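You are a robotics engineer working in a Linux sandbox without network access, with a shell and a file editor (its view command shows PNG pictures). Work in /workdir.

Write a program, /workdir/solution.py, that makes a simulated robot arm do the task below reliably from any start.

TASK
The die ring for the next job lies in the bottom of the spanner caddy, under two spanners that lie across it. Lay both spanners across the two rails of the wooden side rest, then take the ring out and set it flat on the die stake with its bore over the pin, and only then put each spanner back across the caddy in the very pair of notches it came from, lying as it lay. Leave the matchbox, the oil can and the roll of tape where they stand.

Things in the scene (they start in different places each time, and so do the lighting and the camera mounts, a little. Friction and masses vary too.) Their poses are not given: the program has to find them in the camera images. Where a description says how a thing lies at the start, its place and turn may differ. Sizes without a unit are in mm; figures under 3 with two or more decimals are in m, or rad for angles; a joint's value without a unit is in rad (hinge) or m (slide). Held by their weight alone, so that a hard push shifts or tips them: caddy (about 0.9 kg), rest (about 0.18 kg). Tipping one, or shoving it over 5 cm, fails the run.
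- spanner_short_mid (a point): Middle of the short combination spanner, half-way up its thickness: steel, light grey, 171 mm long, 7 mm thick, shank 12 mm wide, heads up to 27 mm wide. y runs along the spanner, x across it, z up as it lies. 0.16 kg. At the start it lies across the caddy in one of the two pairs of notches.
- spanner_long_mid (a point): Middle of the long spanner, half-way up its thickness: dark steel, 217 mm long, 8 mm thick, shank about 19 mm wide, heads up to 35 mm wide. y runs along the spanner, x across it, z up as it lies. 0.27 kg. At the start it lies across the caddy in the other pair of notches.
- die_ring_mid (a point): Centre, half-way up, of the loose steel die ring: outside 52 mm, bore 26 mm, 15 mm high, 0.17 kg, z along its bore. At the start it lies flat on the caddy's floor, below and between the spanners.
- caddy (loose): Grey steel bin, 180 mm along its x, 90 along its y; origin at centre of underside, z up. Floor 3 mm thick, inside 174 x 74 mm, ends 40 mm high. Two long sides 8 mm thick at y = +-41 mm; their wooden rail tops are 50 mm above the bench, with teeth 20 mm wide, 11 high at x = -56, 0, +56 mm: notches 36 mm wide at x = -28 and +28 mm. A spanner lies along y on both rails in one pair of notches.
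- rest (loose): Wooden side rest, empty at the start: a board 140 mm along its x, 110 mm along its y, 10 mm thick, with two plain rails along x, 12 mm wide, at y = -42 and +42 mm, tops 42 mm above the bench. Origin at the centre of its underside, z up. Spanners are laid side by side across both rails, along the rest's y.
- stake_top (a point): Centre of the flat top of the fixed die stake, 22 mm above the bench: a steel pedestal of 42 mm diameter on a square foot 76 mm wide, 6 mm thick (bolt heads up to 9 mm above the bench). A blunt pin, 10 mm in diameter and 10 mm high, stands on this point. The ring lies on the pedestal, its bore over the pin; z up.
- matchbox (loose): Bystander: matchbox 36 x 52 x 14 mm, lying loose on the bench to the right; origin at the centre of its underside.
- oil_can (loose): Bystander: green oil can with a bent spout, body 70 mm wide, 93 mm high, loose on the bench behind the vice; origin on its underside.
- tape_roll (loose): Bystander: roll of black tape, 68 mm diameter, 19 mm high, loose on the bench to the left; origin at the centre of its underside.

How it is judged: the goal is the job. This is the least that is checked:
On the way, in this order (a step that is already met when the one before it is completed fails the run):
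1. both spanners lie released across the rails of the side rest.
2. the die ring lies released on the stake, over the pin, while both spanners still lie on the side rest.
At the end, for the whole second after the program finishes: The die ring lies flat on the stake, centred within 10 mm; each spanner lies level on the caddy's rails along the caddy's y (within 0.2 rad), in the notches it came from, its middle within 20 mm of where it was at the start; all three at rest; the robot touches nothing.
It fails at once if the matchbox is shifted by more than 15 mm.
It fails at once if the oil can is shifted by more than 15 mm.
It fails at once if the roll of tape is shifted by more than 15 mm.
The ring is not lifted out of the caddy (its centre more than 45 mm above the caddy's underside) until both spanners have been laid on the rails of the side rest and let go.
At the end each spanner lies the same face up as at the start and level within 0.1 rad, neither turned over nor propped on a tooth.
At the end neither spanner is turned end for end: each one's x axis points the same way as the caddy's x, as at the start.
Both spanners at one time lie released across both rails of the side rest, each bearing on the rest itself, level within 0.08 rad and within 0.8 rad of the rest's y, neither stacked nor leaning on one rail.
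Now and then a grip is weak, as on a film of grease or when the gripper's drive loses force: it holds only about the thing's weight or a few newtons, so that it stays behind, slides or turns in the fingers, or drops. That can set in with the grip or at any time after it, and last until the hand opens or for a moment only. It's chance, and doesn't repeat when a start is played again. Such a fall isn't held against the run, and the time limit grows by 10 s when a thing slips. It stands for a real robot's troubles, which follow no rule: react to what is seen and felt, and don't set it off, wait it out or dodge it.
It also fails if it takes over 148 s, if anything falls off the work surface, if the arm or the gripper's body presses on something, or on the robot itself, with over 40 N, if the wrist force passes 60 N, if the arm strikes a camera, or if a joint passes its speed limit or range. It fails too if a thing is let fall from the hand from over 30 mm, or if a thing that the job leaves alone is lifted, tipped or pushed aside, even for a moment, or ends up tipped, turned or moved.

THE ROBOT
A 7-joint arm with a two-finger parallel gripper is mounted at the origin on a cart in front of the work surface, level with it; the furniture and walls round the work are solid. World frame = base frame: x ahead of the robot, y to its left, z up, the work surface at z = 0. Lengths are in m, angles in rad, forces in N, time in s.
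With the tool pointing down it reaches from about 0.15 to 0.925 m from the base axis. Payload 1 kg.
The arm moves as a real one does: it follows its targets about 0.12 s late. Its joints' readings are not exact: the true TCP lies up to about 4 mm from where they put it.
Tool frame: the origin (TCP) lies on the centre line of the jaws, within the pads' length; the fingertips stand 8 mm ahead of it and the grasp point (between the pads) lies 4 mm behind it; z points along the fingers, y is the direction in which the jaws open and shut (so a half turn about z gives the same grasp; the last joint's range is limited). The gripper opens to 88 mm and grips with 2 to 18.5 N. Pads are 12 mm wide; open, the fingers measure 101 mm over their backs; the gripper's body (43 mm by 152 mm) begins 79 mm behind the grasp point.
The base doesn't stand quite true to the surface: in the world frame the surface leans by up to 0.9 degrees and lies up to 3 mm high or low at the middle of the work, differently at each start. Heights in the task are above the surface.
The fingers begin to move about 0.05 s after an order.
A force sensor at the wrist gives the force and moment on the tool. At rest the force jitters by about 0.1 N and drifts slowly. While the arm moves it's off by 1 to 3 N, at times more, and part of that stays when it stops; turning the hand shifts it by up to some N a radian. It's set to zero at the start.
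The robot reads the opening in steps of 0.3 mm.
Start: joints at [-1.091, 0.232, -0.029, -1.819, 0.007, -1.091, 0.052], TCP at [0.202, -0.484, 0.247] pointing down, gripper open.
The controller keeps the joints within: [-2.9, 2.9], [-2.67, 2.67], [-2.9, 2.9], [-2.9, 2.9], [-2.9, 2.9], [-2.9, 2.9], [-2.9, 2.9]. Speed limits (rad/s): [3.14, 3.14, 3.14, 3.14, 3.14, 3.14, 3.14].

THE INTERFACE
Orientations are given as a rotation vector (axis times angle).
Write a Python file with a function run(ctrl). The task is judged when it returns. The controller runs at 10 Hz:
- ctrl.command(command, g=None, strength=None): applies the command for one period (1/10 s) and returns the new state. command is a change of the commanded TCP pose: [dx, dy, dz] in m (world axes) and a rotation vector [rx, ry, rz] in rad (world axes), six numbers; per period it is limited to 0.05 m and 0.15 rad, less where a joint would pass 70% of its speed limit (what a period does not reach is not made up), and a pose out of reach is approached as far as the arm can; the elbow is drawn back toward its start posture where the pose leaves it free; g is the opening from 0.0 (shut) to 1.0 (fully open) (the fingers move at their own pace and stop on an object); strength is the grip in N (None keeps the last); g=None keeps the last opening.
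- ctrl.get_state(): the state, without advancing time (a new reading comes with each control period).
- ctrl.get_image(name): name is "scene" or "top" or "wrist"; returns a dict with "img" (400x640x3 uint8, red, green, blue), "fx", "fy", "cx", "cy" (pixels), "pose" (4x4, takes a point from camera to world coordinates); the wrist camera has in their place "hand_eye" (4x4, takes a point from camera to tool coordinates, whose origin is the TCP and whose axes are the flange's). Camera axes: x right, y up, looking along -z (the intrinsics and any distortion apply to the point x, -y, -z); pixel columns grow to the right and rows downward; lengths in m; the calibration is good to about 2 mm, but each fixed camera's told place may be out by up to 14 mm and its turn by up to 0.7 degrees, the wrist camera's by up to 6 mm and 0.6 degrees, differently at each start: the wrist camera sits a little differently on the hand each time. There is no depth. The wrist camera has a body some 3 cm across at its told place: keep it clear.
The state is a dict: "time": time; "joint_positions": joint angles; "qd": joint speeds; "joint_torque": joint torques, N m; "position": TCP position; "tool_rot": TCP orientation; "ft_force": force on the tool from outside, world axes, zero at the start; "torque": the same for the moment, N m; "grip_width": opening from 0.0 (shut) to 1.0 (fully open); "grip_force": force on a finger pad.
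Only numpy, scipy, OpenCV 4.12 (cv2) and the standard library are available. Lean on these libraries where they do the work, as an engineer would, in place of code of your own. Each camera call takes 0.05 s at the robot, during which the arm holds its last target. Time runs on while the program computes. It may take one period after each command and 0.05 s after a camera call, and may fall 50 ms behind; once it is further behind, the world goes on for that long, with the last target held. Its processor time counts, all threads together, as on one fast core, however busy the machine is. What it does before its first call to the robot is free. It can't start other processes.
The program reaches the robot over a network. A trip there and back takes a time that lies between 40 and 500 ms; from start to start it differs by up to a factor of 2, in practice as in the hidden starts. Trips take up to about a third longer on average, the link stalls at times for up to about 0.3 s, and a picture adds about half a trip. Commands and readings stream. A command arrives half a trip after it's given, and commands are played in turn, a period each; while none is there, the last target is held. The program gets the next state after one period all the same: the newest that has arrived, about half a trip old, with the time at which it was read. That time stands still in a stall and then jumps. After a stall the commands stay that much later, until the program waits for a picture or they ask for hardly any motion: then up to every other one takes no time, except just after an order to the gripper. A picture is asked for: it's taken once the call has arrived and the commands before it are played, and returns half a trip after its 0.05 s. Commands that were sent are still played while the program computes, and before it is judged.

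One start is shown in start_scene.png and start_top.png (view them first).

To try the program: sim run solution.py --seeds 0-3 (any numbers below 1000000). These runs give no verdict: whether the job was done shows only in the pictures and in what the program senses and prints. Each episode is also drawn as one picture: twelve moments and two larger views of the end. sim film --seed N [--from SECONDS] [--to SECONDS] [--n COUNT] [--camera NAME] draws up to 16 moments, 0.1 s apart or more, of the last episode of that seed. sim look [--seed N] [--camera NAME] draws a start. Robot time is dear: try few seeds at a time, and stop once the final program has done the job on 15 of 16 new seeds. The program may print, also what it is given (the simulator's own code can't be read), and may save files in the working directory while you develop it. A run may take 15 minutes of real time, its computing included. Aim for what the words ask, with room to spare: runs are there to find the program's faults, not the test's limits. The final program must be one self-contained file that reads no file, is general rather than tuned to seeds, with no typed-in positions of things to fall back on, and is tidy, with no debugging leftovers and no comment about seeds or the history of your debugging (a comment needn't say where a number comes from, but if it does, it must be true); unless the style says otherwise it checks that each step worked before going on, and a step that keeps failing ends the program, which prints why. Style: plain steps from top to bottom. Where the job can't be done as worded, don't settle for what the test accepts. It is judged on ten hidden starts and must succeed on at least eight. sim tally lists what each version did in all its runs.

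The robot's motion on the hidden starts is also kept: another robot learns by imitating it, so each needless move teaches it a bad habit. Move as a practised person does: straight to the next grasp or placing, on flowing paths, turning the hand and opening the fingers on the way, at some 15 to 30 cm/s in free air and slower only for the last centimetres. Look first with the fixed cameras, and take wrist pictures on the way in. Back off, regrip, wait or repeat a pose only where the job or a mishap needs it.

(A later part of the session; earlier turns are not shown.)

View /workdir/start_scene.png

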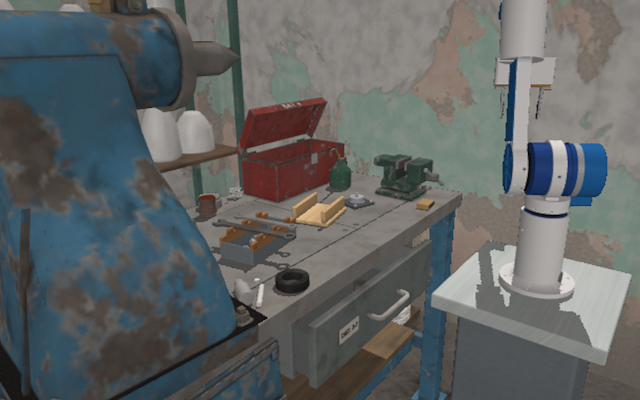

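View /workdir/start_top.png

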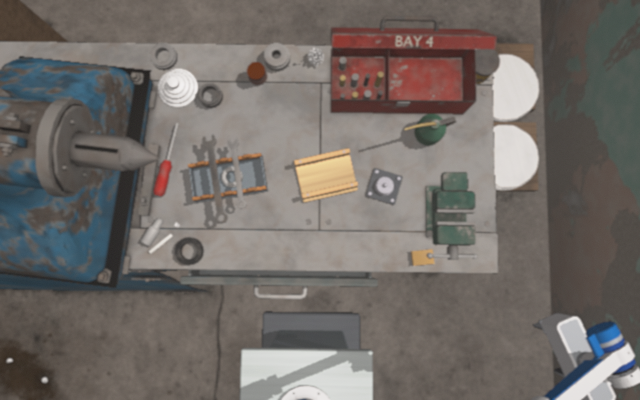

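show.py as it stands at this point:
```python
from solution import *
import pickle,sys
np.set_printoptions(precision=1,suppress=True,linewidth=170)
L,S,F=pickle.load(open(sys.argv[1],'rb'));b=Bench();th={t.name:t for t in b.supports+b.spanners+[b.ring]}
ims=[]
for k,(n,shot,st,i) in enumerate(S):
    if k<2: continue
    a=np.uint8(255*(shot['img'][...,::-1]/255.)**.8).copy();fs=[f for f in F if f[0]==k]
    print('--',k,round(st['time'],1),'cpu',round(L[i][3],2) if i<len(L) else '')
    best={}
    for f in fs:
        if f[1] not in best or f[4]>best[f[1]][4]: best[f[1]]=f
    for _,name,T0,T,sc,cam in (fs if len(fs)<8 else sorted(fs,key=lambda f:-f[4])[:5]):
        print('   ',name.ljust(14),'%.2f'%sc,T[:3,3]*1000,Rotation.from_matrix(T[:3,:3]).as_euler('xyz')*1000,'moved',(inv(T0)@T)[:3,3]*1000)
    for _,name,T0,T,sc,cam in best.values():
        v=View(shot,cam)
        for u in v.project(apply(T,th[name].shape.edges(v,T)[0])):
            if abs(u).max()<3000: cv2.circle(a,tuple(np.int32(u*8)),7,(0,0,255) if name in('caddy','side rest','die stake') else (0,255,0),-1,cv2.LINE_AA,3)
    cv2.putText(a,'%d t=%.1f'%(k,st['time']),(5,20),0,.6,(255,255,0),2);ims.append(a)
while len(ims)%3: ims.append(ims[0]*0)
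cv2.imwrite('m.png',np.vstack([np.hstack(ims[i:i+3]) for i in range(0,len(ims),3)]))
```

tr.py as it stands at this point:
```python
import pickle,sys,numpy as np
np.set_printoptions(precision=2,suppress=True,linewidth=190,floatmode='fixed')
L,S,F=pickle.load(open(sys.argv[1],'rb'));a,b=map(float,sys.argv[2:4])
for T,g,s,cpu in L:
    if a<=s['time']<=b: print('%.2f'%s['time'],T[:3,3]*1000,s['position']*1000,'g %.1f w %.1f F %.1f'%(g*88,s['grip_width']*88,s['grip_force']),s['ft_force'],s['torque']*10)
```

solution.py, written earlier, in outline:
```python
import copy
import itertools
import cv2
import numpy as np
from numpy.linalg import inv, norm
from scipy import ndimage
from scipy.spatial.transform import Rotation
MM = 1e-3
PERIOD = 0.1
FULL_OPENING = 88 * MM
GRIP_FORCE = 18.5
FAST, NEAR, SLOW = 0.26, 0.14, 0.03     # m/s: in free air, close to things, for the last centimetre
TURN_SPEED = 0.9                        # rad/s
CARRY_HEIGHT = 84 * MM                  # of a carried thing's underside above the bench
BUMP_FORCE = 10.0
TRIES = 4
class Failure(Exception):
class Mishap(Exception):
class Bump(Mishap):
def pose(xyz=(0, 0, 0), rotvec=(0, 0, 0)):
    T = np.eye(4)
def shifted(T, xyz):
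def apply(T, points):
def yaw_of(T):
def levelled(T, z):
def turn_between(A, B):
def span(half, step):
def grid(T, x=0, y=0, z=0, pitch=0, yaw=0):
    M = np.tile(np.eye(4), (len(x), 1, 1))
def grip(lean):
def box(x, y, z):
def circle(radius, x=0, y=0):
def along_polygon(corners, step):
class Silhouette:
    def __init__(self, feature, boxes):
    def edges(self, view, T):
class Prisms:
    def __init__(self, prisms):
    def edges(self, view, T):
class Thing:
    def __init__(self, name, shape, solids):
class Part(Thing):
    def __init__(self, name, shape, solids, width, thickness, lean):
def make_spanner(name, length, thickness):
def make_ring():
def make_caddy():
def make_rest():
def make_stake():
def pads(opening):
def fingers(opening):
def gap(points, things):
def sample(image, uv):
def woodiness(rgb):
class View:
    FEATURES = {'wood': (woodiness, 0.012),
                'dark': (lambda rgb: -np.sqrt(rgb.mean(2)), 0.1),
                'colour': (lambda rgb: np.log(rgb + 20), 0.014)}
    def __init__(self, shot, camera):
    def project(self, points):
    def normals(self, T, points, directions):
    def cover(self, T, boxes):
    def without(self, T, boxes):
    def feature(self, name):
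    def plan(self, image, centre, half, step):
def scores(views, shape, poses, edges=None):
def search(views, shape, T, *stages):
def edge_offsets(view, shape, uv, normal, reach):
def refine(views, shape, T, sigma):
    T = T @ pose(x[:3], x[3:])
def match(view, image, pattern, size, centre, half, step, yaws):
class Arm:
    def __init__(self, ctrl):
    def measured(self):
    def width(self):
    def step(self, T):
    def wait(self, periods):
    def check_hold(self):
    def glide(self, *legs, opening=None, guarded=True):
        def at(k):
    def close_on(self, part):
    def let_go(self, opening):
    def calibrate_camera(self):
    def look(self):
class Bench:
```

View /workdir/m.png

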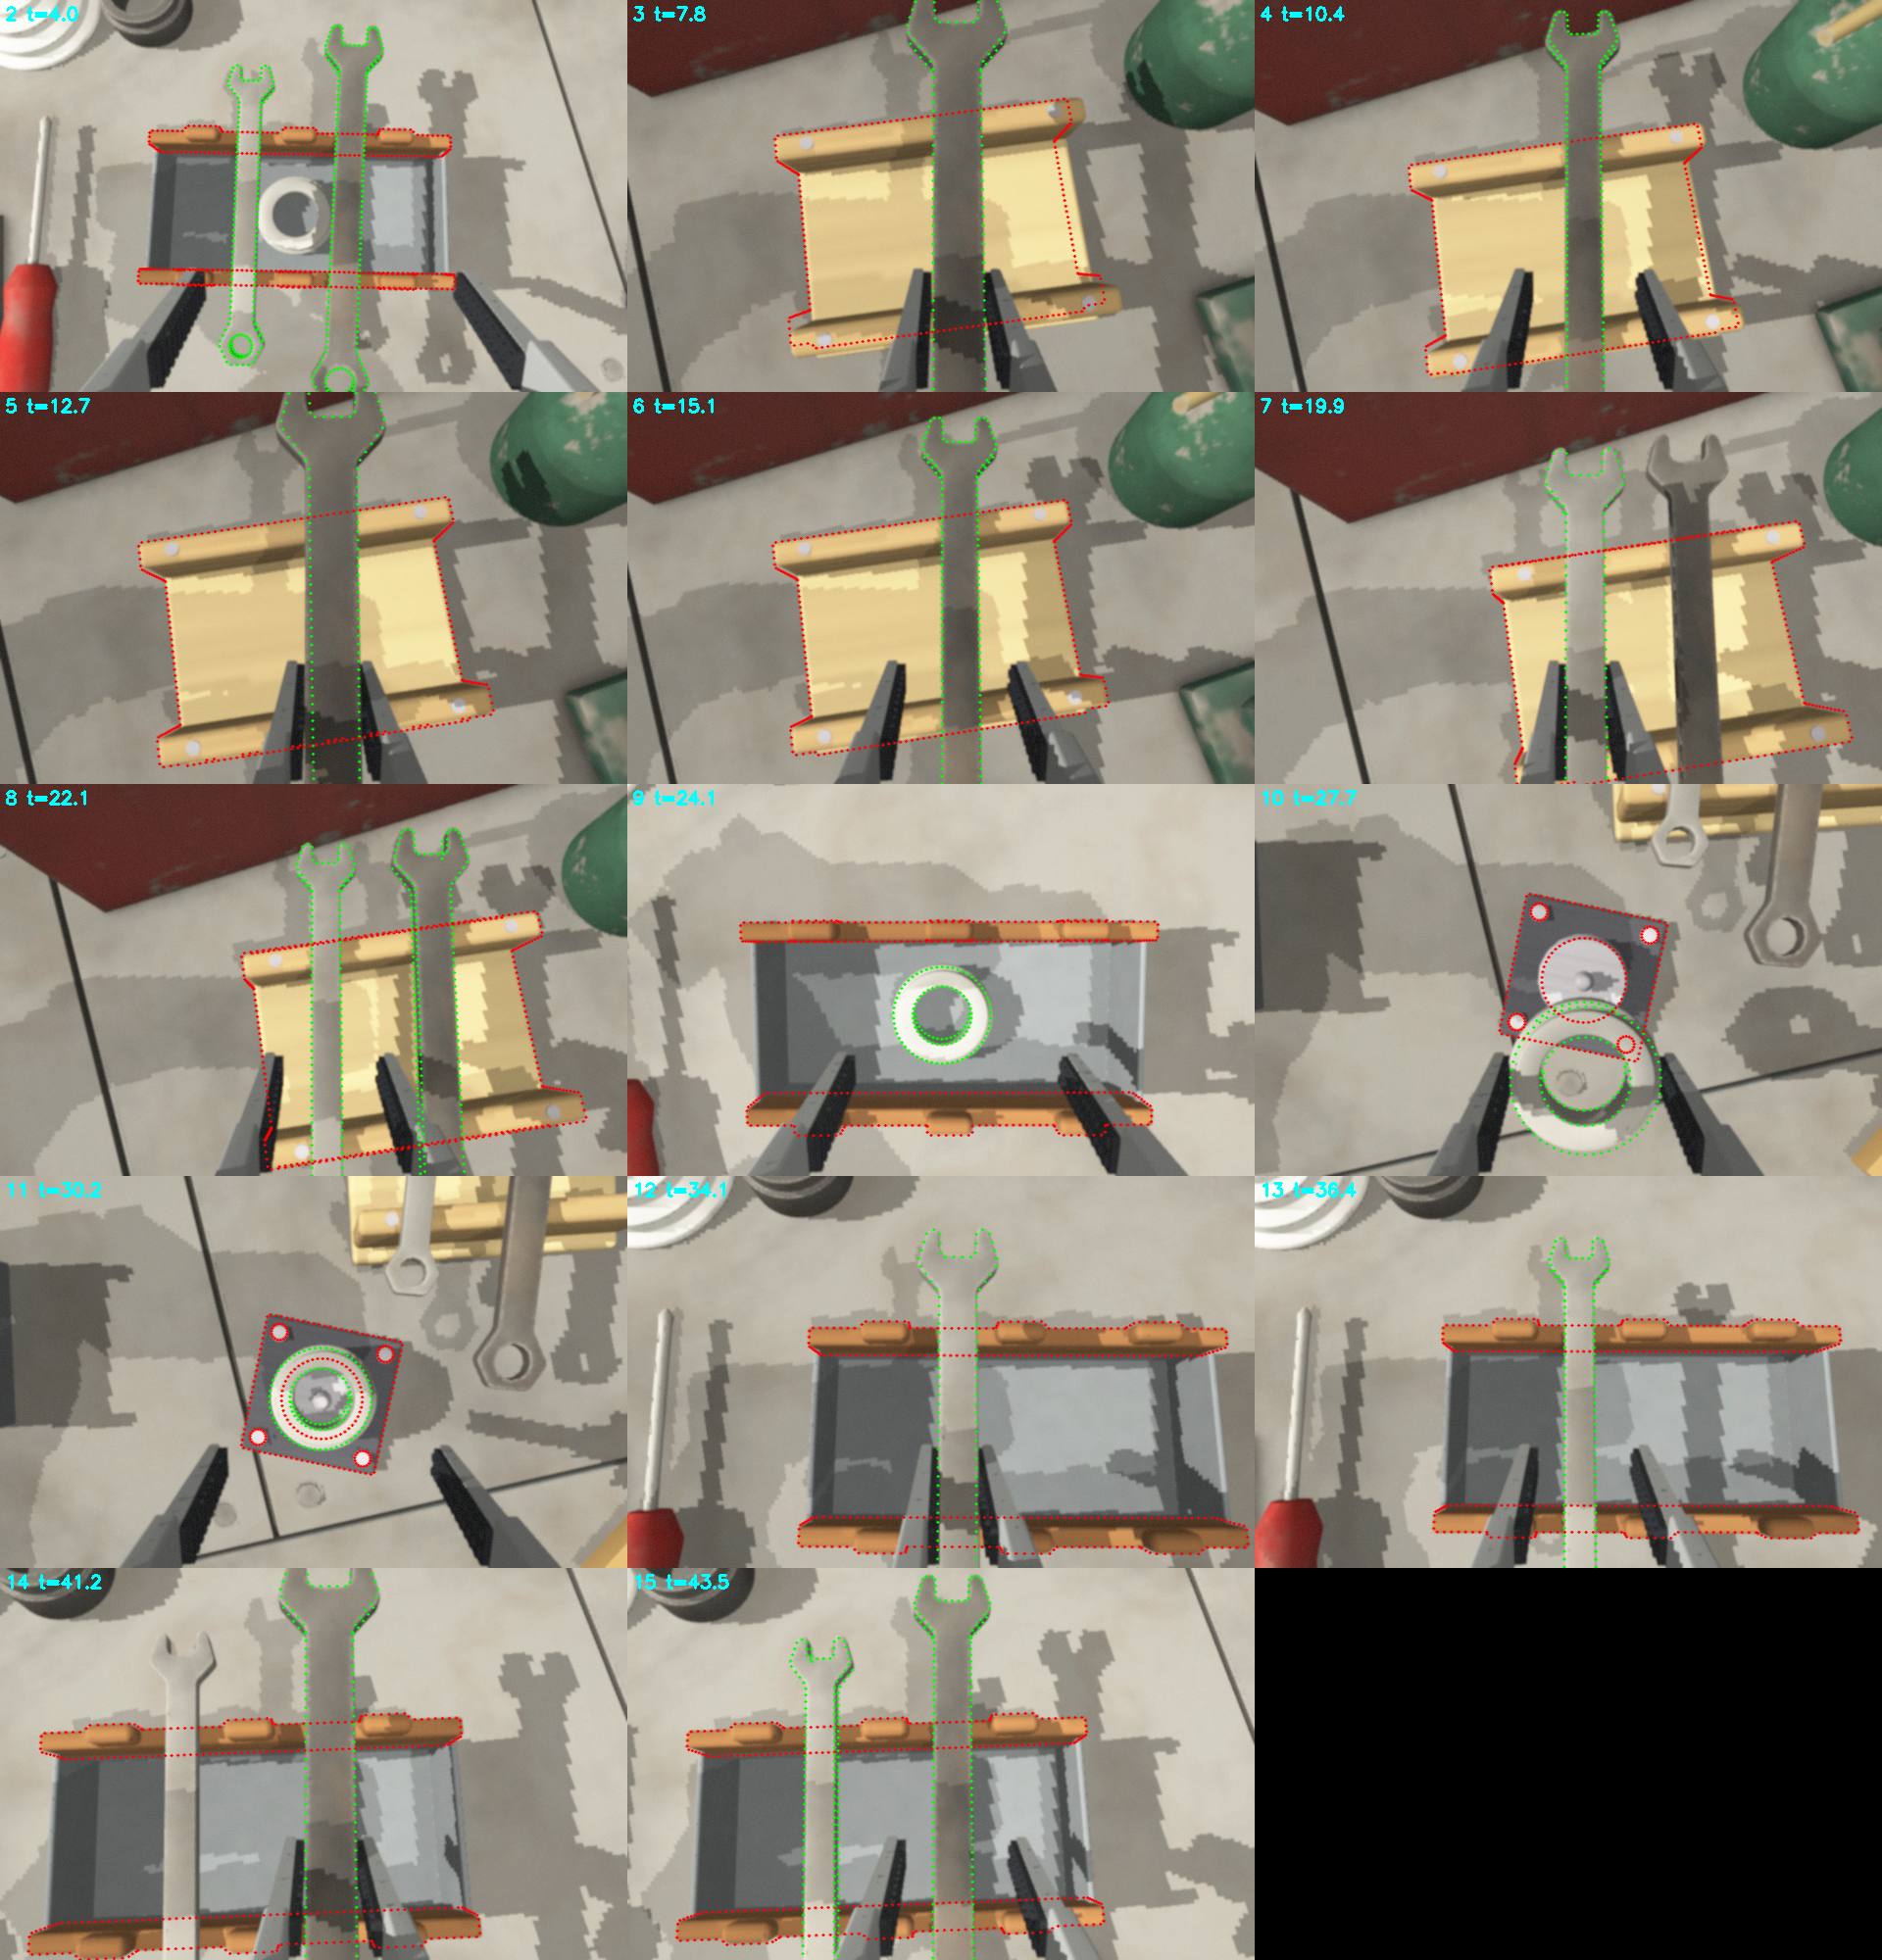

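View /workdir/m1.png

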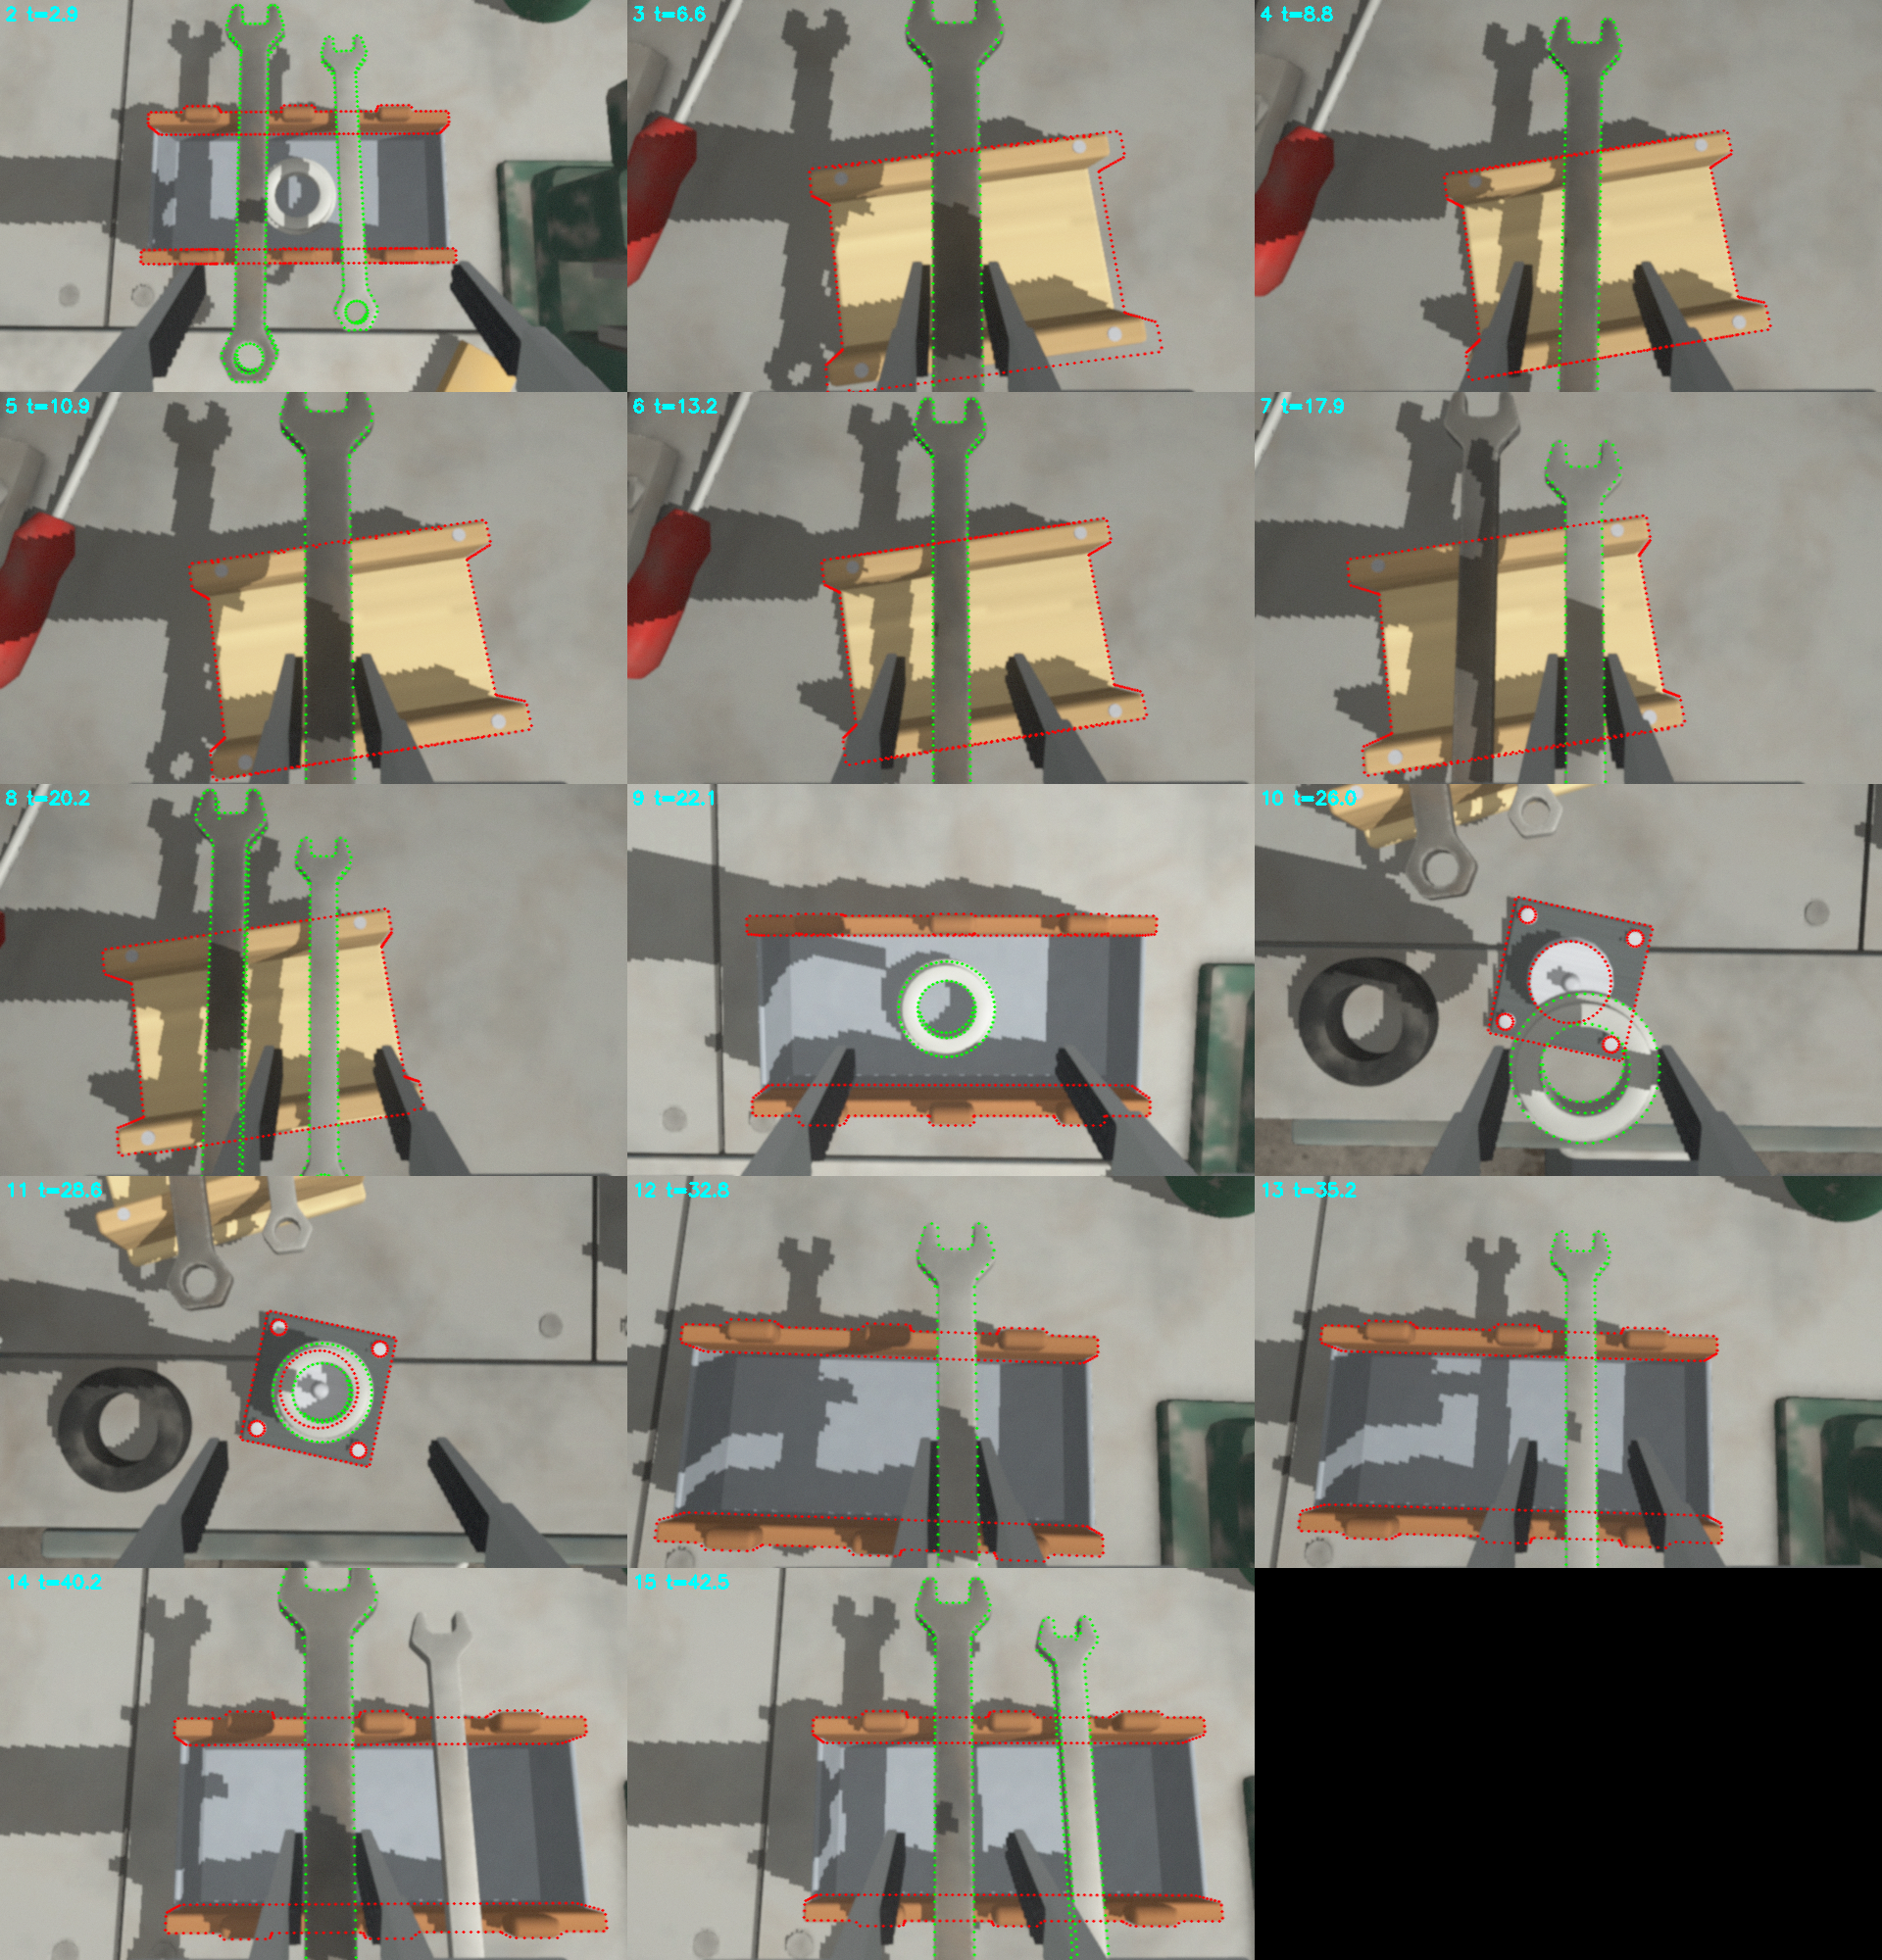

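```bash
cd /workdir; cat > t10.py <<'E'
from solution import *
import pickle,glob
np.set_printoptions(precision=1,suppress=True,linewidth=200)
b=Bench();th={t.name:t for t in b.spanners+[b.ring]};acc={n:[] for n in th};hand={n:[] for n in th}
for f in glob.glob('d/r_[ab]_*'):
    L,S,F=pickle.load(open(f,'rb'))
    for k,name,T0,T,sc,cam in F:
        if name in th and sc>.68 and abs(T[2,1])<.012:
            if T[2,3]>.07: continue
            if k in(3,4,5) and ('734' in f or '928' in f): continue
            st=S[k][2];v=View(S[k][1],cam).without(pose(st['position'],st['tool_rot']),fingers(st['grip_width']*.088));sh=th[name].shape
            uv,n=v.normals(T,sh.points,sh.directions);o,w=edge_offsets(v,sh,uv,n,3)
            eye=apply(inv(T),cam[:3,3])-sh.points;fac=(np.cross(sh.directions,(0,0,1))*eye).sum(1)/norm(eye,axis=1)
            out=np.cross(sh.directions,(0,0,1));sg=((v.project(apply(T,sh.points+MM*out))-uv)*n).sum(1)
            acc[name].append(np.where((w>.5)&(fac<.1),o/sg,np.nan))
for n in th:
    a=np.array(acc[n]);m=np.nanmedian(a,0);P=th[n].shape.points*1000;print(n,len(a))
    if n=='die ring': print(m);continue
    sh=abs(P[:,1])<55;print('shank',[round(float(np.nanmean(m[(abs(P[:,1]-y)<10)&(abs(P[:,0])<9)])),2) for y in range(-50,51,20)])
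    print(np.c_[P[:,:2],m][P[:,1]>58].T)
E
python3 t10.py 2>/dev/null; python3 show.py d/r_b_840_324.pkl | grep -B1 -A1 ring;python3 tr.py d/r_b_840_324.pkl 17.6 18.7
```

View /workdir/pics/film_8_7.png

```text
long spanner 19
shank [0.01, -0.03, -0.13, -0.05, 0.01, 0.04]
[[  8.1   8.1   8.1   8.1   8.1   8.1   8.1   8.1   9.   10.9  12.8  14.7  16.6  17.1  16.2  15.3  14.4  13.4  11.8   9.3   7.9   7.7   7.6   7.4   5.8   2.9   0.   -2.9  -5.8  -7.4  -7.6  -7.7
   -7.9  -9.3 -11.8 -13.5 -14.4 -15.3 -16.2 -17.1 -16.6 -14.7 -12.8 -10.9  -9.   -8.1  -8.1  -8.1  -8.1  -8.1  -8.1  -8.1  -8.1]
 [ 58.2  61.2  64.2  67.1  70.1  73.1  76.   79.   81.8  84.4  87.   89.6  92.2  95.   97.8 100.8 103.6 106.6 108.  108.  106.5 103.5 100.5  97.5  96.   96.   96.   96.   96.   97.5 100.5 103.5
  106.5 108.  108.  106.6 103.6 100.8  97.8  95.   92.2  89.6  87.   84.4  81.8  79.   76.   73.1  70.1  67.1  64.2  61.2  58.2]
 [  0.    0.1   0.2  -0.   -0.    0.    0.   -0.1   1.1   0.7   1.   -0.4   1.    0.1   0.3   0.4   0.4   0.1   0.4  -0.1  -0.4   0.   -0.    0.2   0.3  -0.5  -0.5  -0.3   0.3   0.2  -0.3  -0.1
   -0.2   0.4   0.3   0.2   0.5   0.2   0.   -0.   -0.3   0.4   0.4   0.1  -0.1   0.   -0.   -0.    0.    0.   -0.   -0.   -0. ]]
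short spanner 19
shank [-0.13, -0.07, -0.09, -0.03, -0.06, -0.11]
[[  6.4   6.4   7.3   9.2  11.   12.9  13.3  12.5  11.6  10.7   8.3   6.2   6.    5.8   4.3   1.4  -1.4  -4.3  -5.8  -6.   -6.2  -8.3 -10.7 -11.6 -12.5 -13.3 -12.9 -11.   -9.2  -7.3  -6.4  -6.4]
 [ 58.9  61.9  64.7  67.3  69.8  72.4  75.1  78.   80.8  83.7  85.1  83.5  80.4  77.2  75.6  75.6  75.6  75.6  77.2  80.4  83.5  85.1  83.7  80.8  78.   75.1  72.4  69.8  67.3  64.7  61.9  58.9]
 [ -0.2  -0.1  -0.1  -0.2   0.    0.5  -0.2  -0.2  -0.   -0.1  -0.    0.    0.1   0.2   0.2  -0.2  -0.2   0.    0.2   0.2   0.2  -0.1   0.4   0.1   0.   -0.1   0.6   0.3  -0.1  -0.3  -0.1  -0.1]]
die ring 10
[ 0.5  0.5  0.5  0.1  0.1  0.7  0.1  0.3  0.2  0.2 -0.   0.2  0.4 -0.  -0.2  0.1  0.6  0.6  0.7  0.7  0.6  0.8  0.8  0.8  0.8  0.8  0.7  0.8  0.6  0.6  0.5  0.4  0.3  0.4  0.2  0.2  0.2  0.   0.
  0.  -0.   0.   0.   0.1 -0.1  0.2 -0.   0.2  0.3  0.4  0.2  0.2  0.4  0.4  0.4  0.3  0.4  0.4  0.  -0.4 -0.5  0.2  0.  -0.1 -0.2 -0.3 -0.1 -0.  -0.   0.2  0.1  0.   0.1 -0.1 -0.3 -0.1 -0.   0.
 -0.   0.  -0.1 -0.1 -0.2 -0.  -0.1 -0.1 -0.2 -0.2 -0.2 -0.2  0.1 -0.1 -0.1 -0.2 -0.2 -0. ]
    caddy          0.74 [604.1 -43.5  -2.2] [    7.3     1.4 -1739.3] moved [-0.7  0.1 -0.7]
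    die ring       0.85 [601.  -48.5   9.2] [    3.7     0.5 -1742.4] moved [-0.3 -0.5  0.2]
-- 8 20.2 cpu 0.05
    die ring       0.63 [ 407.  -158.8   79.9] [  -96.2     1.3 -1745.4] moved [-0.1  0.1 -0.2]
    die ring       0.30 [ 405.7 -160.3   88.3] [    0.9     0.6 -1745.2] moved [-0.4  0.1  0.1]
    die stake      0.88 [ 428.9 -166.7   -4. ] [   1.7   -0.8 -249.9] moved [ 0.2 -0.2 -2.5]
--
    die stake      0.86 [ 429.  -167.    -4.5] [   0.7   -0.1 -250.6] moved [ 0.2 -0.3 -0.5]
    die ring       0.84 [ 432.6 -164.6   25.5] [    0.3    -0.  -1745.7] moved [ 0.2  0.3 -0. ]
-- 10 26.9 cpu 0.05
17.64 [596.58 -47.73  31.52] [594.44 -47.53  42.57] g 72.0 w 72.2 F 0.0 [ 0.15 -0.19 -0.22] [ 0.10  0.68 -0.00]
17.74 [599.09 -48.16  18.95] [596.35 -47.99  27.70] g 72.0 w 72.2 F 0.0 [-0.20  0.33 -0.42] [0.17 0.80 0.15]
17.84 [600.30 -48.37  12.94] [597.37 -48.31  16.95] g 72.0 w 72.2 F 0.0 [-0.54  0.21 -1.15] [0.27 0.72 0.09]
17.94 [600.45 -48.39  12.17] [598.61 -48.50  13.64] g 0.0 w 72.2 F 5.1 [-4.63  1.46 10.18] [5.06 5.10 1.84]
18.04 [600.45 -48.39  12.17] [601.36 -46.43  13.83] g 0.0 w 61.9 F 4.9 [-0.83  0.27  4.74] [ 0.48  0.50 -0.29]
18.14 [600.45 -48.39  12.17] [602.25 -45.94  13.82] g 0.0 w 50.5 F 19.4 [-0.86  2.89  5.02] [ 5.76 -0.72  1.11]
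18.24 [600.45 -48.39  12.17] [602.25 -46.04  13.81] g 0.0 w 50.5 F 19.1 [-1.28  3.64  6.35] [ 7.14 -0.59  1.57]
18.34 [600.31 -48.37  12.89] [602.28 -46.06  13.79] g 0.0 w 50.5 F 19.1 [-2.22  3.88  8.25] [7.82 0.36 1.46]
18.44 [599.17 -48.18  18.55] [600.69 -46.83  14.50] g 0.0 w 50.5 F 18.5 [-0.32 -0.21 -1.56] [-0.08  1.29  0.18]
18.54 [596.81 -47.77  30.37] [596.81 -47.37  20.26] g 0.0 w 50.5 F 18.5 [-0.58  0.71 -1.68] [ 0.24  1.49 -0.06]
18.64 [593.90 -47.28  44.94] [594.84 -48.59  33.53] g 0.0 w 50.5 F 18.5 [ 0.16  0.35 -2.06] [0.20 1.39 0.14]
```

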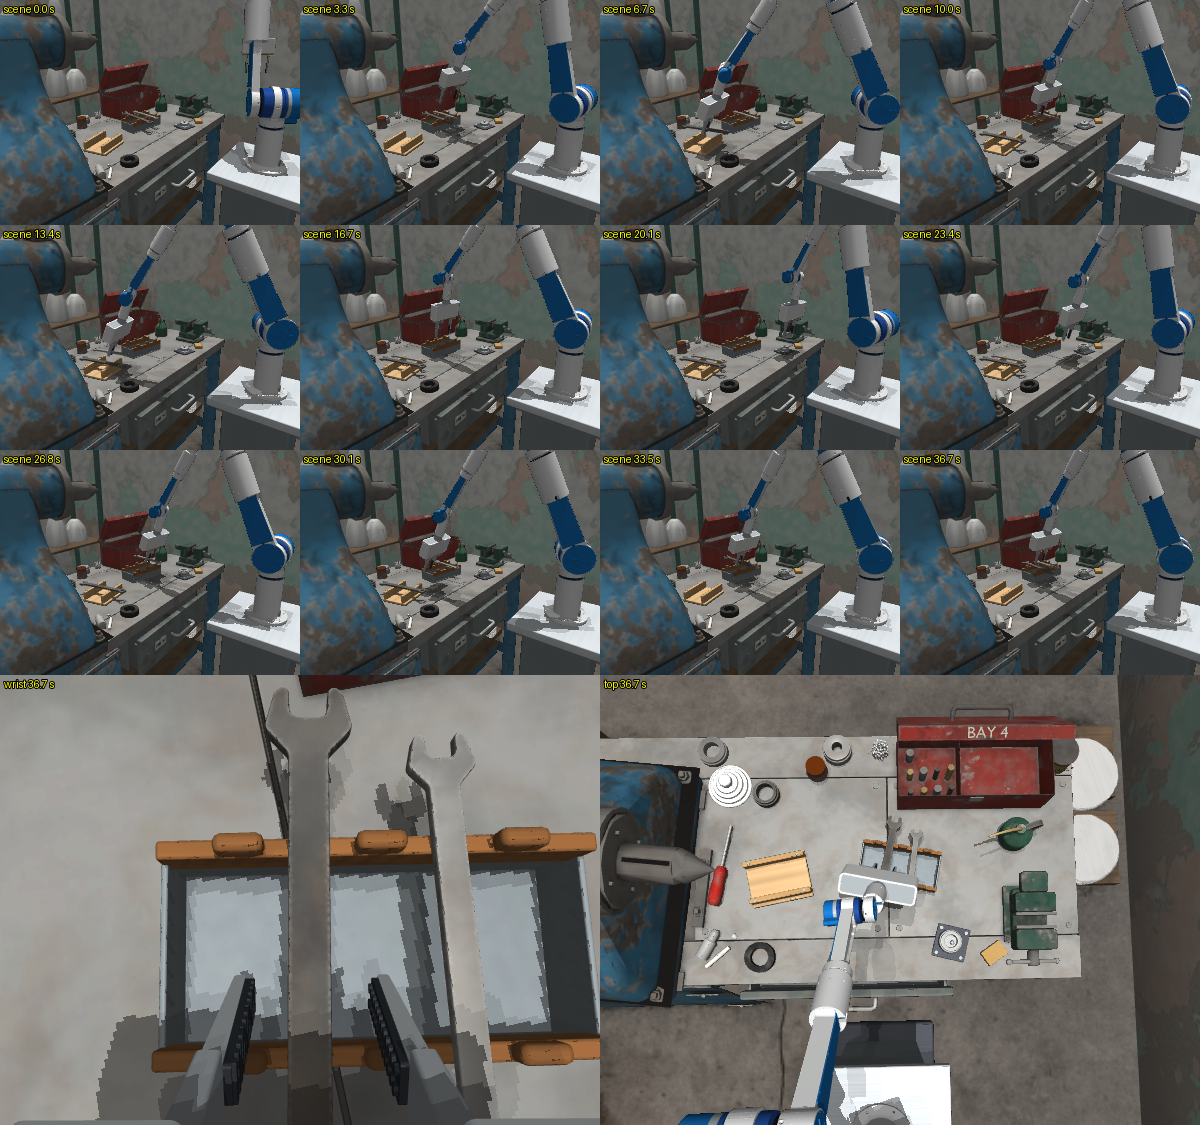

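```bash
cd /workdir; cat > t11.py <<'E'
from solution import *
import pickle,glob,sys
b=Bench();ims=[]
for f in sorted(glob.glob(sys.argv[1])):
    L,S,F=pickle.load(open(f,'rb'))
    fs=[x for x in F if x[1]=='die ring' and x[3][2,3]>.07][:1]
    for k,name,T0,T,sc,cam in fs:
        v=View(S[k][1],cam);a=cv2.resize(np.uint8(255*(S[k][1]['img'][...,::-1]/255.)**.7),None,fx=3,fy=3,interpolation=cv2.INTER_CUBIC)
        for u in v.project(apply(T,b.ring.shape.edges(v,T)[0])): cv2.circle(a,tuple(np.int32(u*3+1)),1,(0,0,255),-1)
        ims.append(a[570:1200,680:1320])
ims=(ims*2)[:6]
cv2.imwrite('m.png',np.vstack([np.hstack(ims[:3]),np.hstack(ims[3:])]))
E
python3 t11.py 'd/r_[ab]_*'
```

View /workdir/m.png

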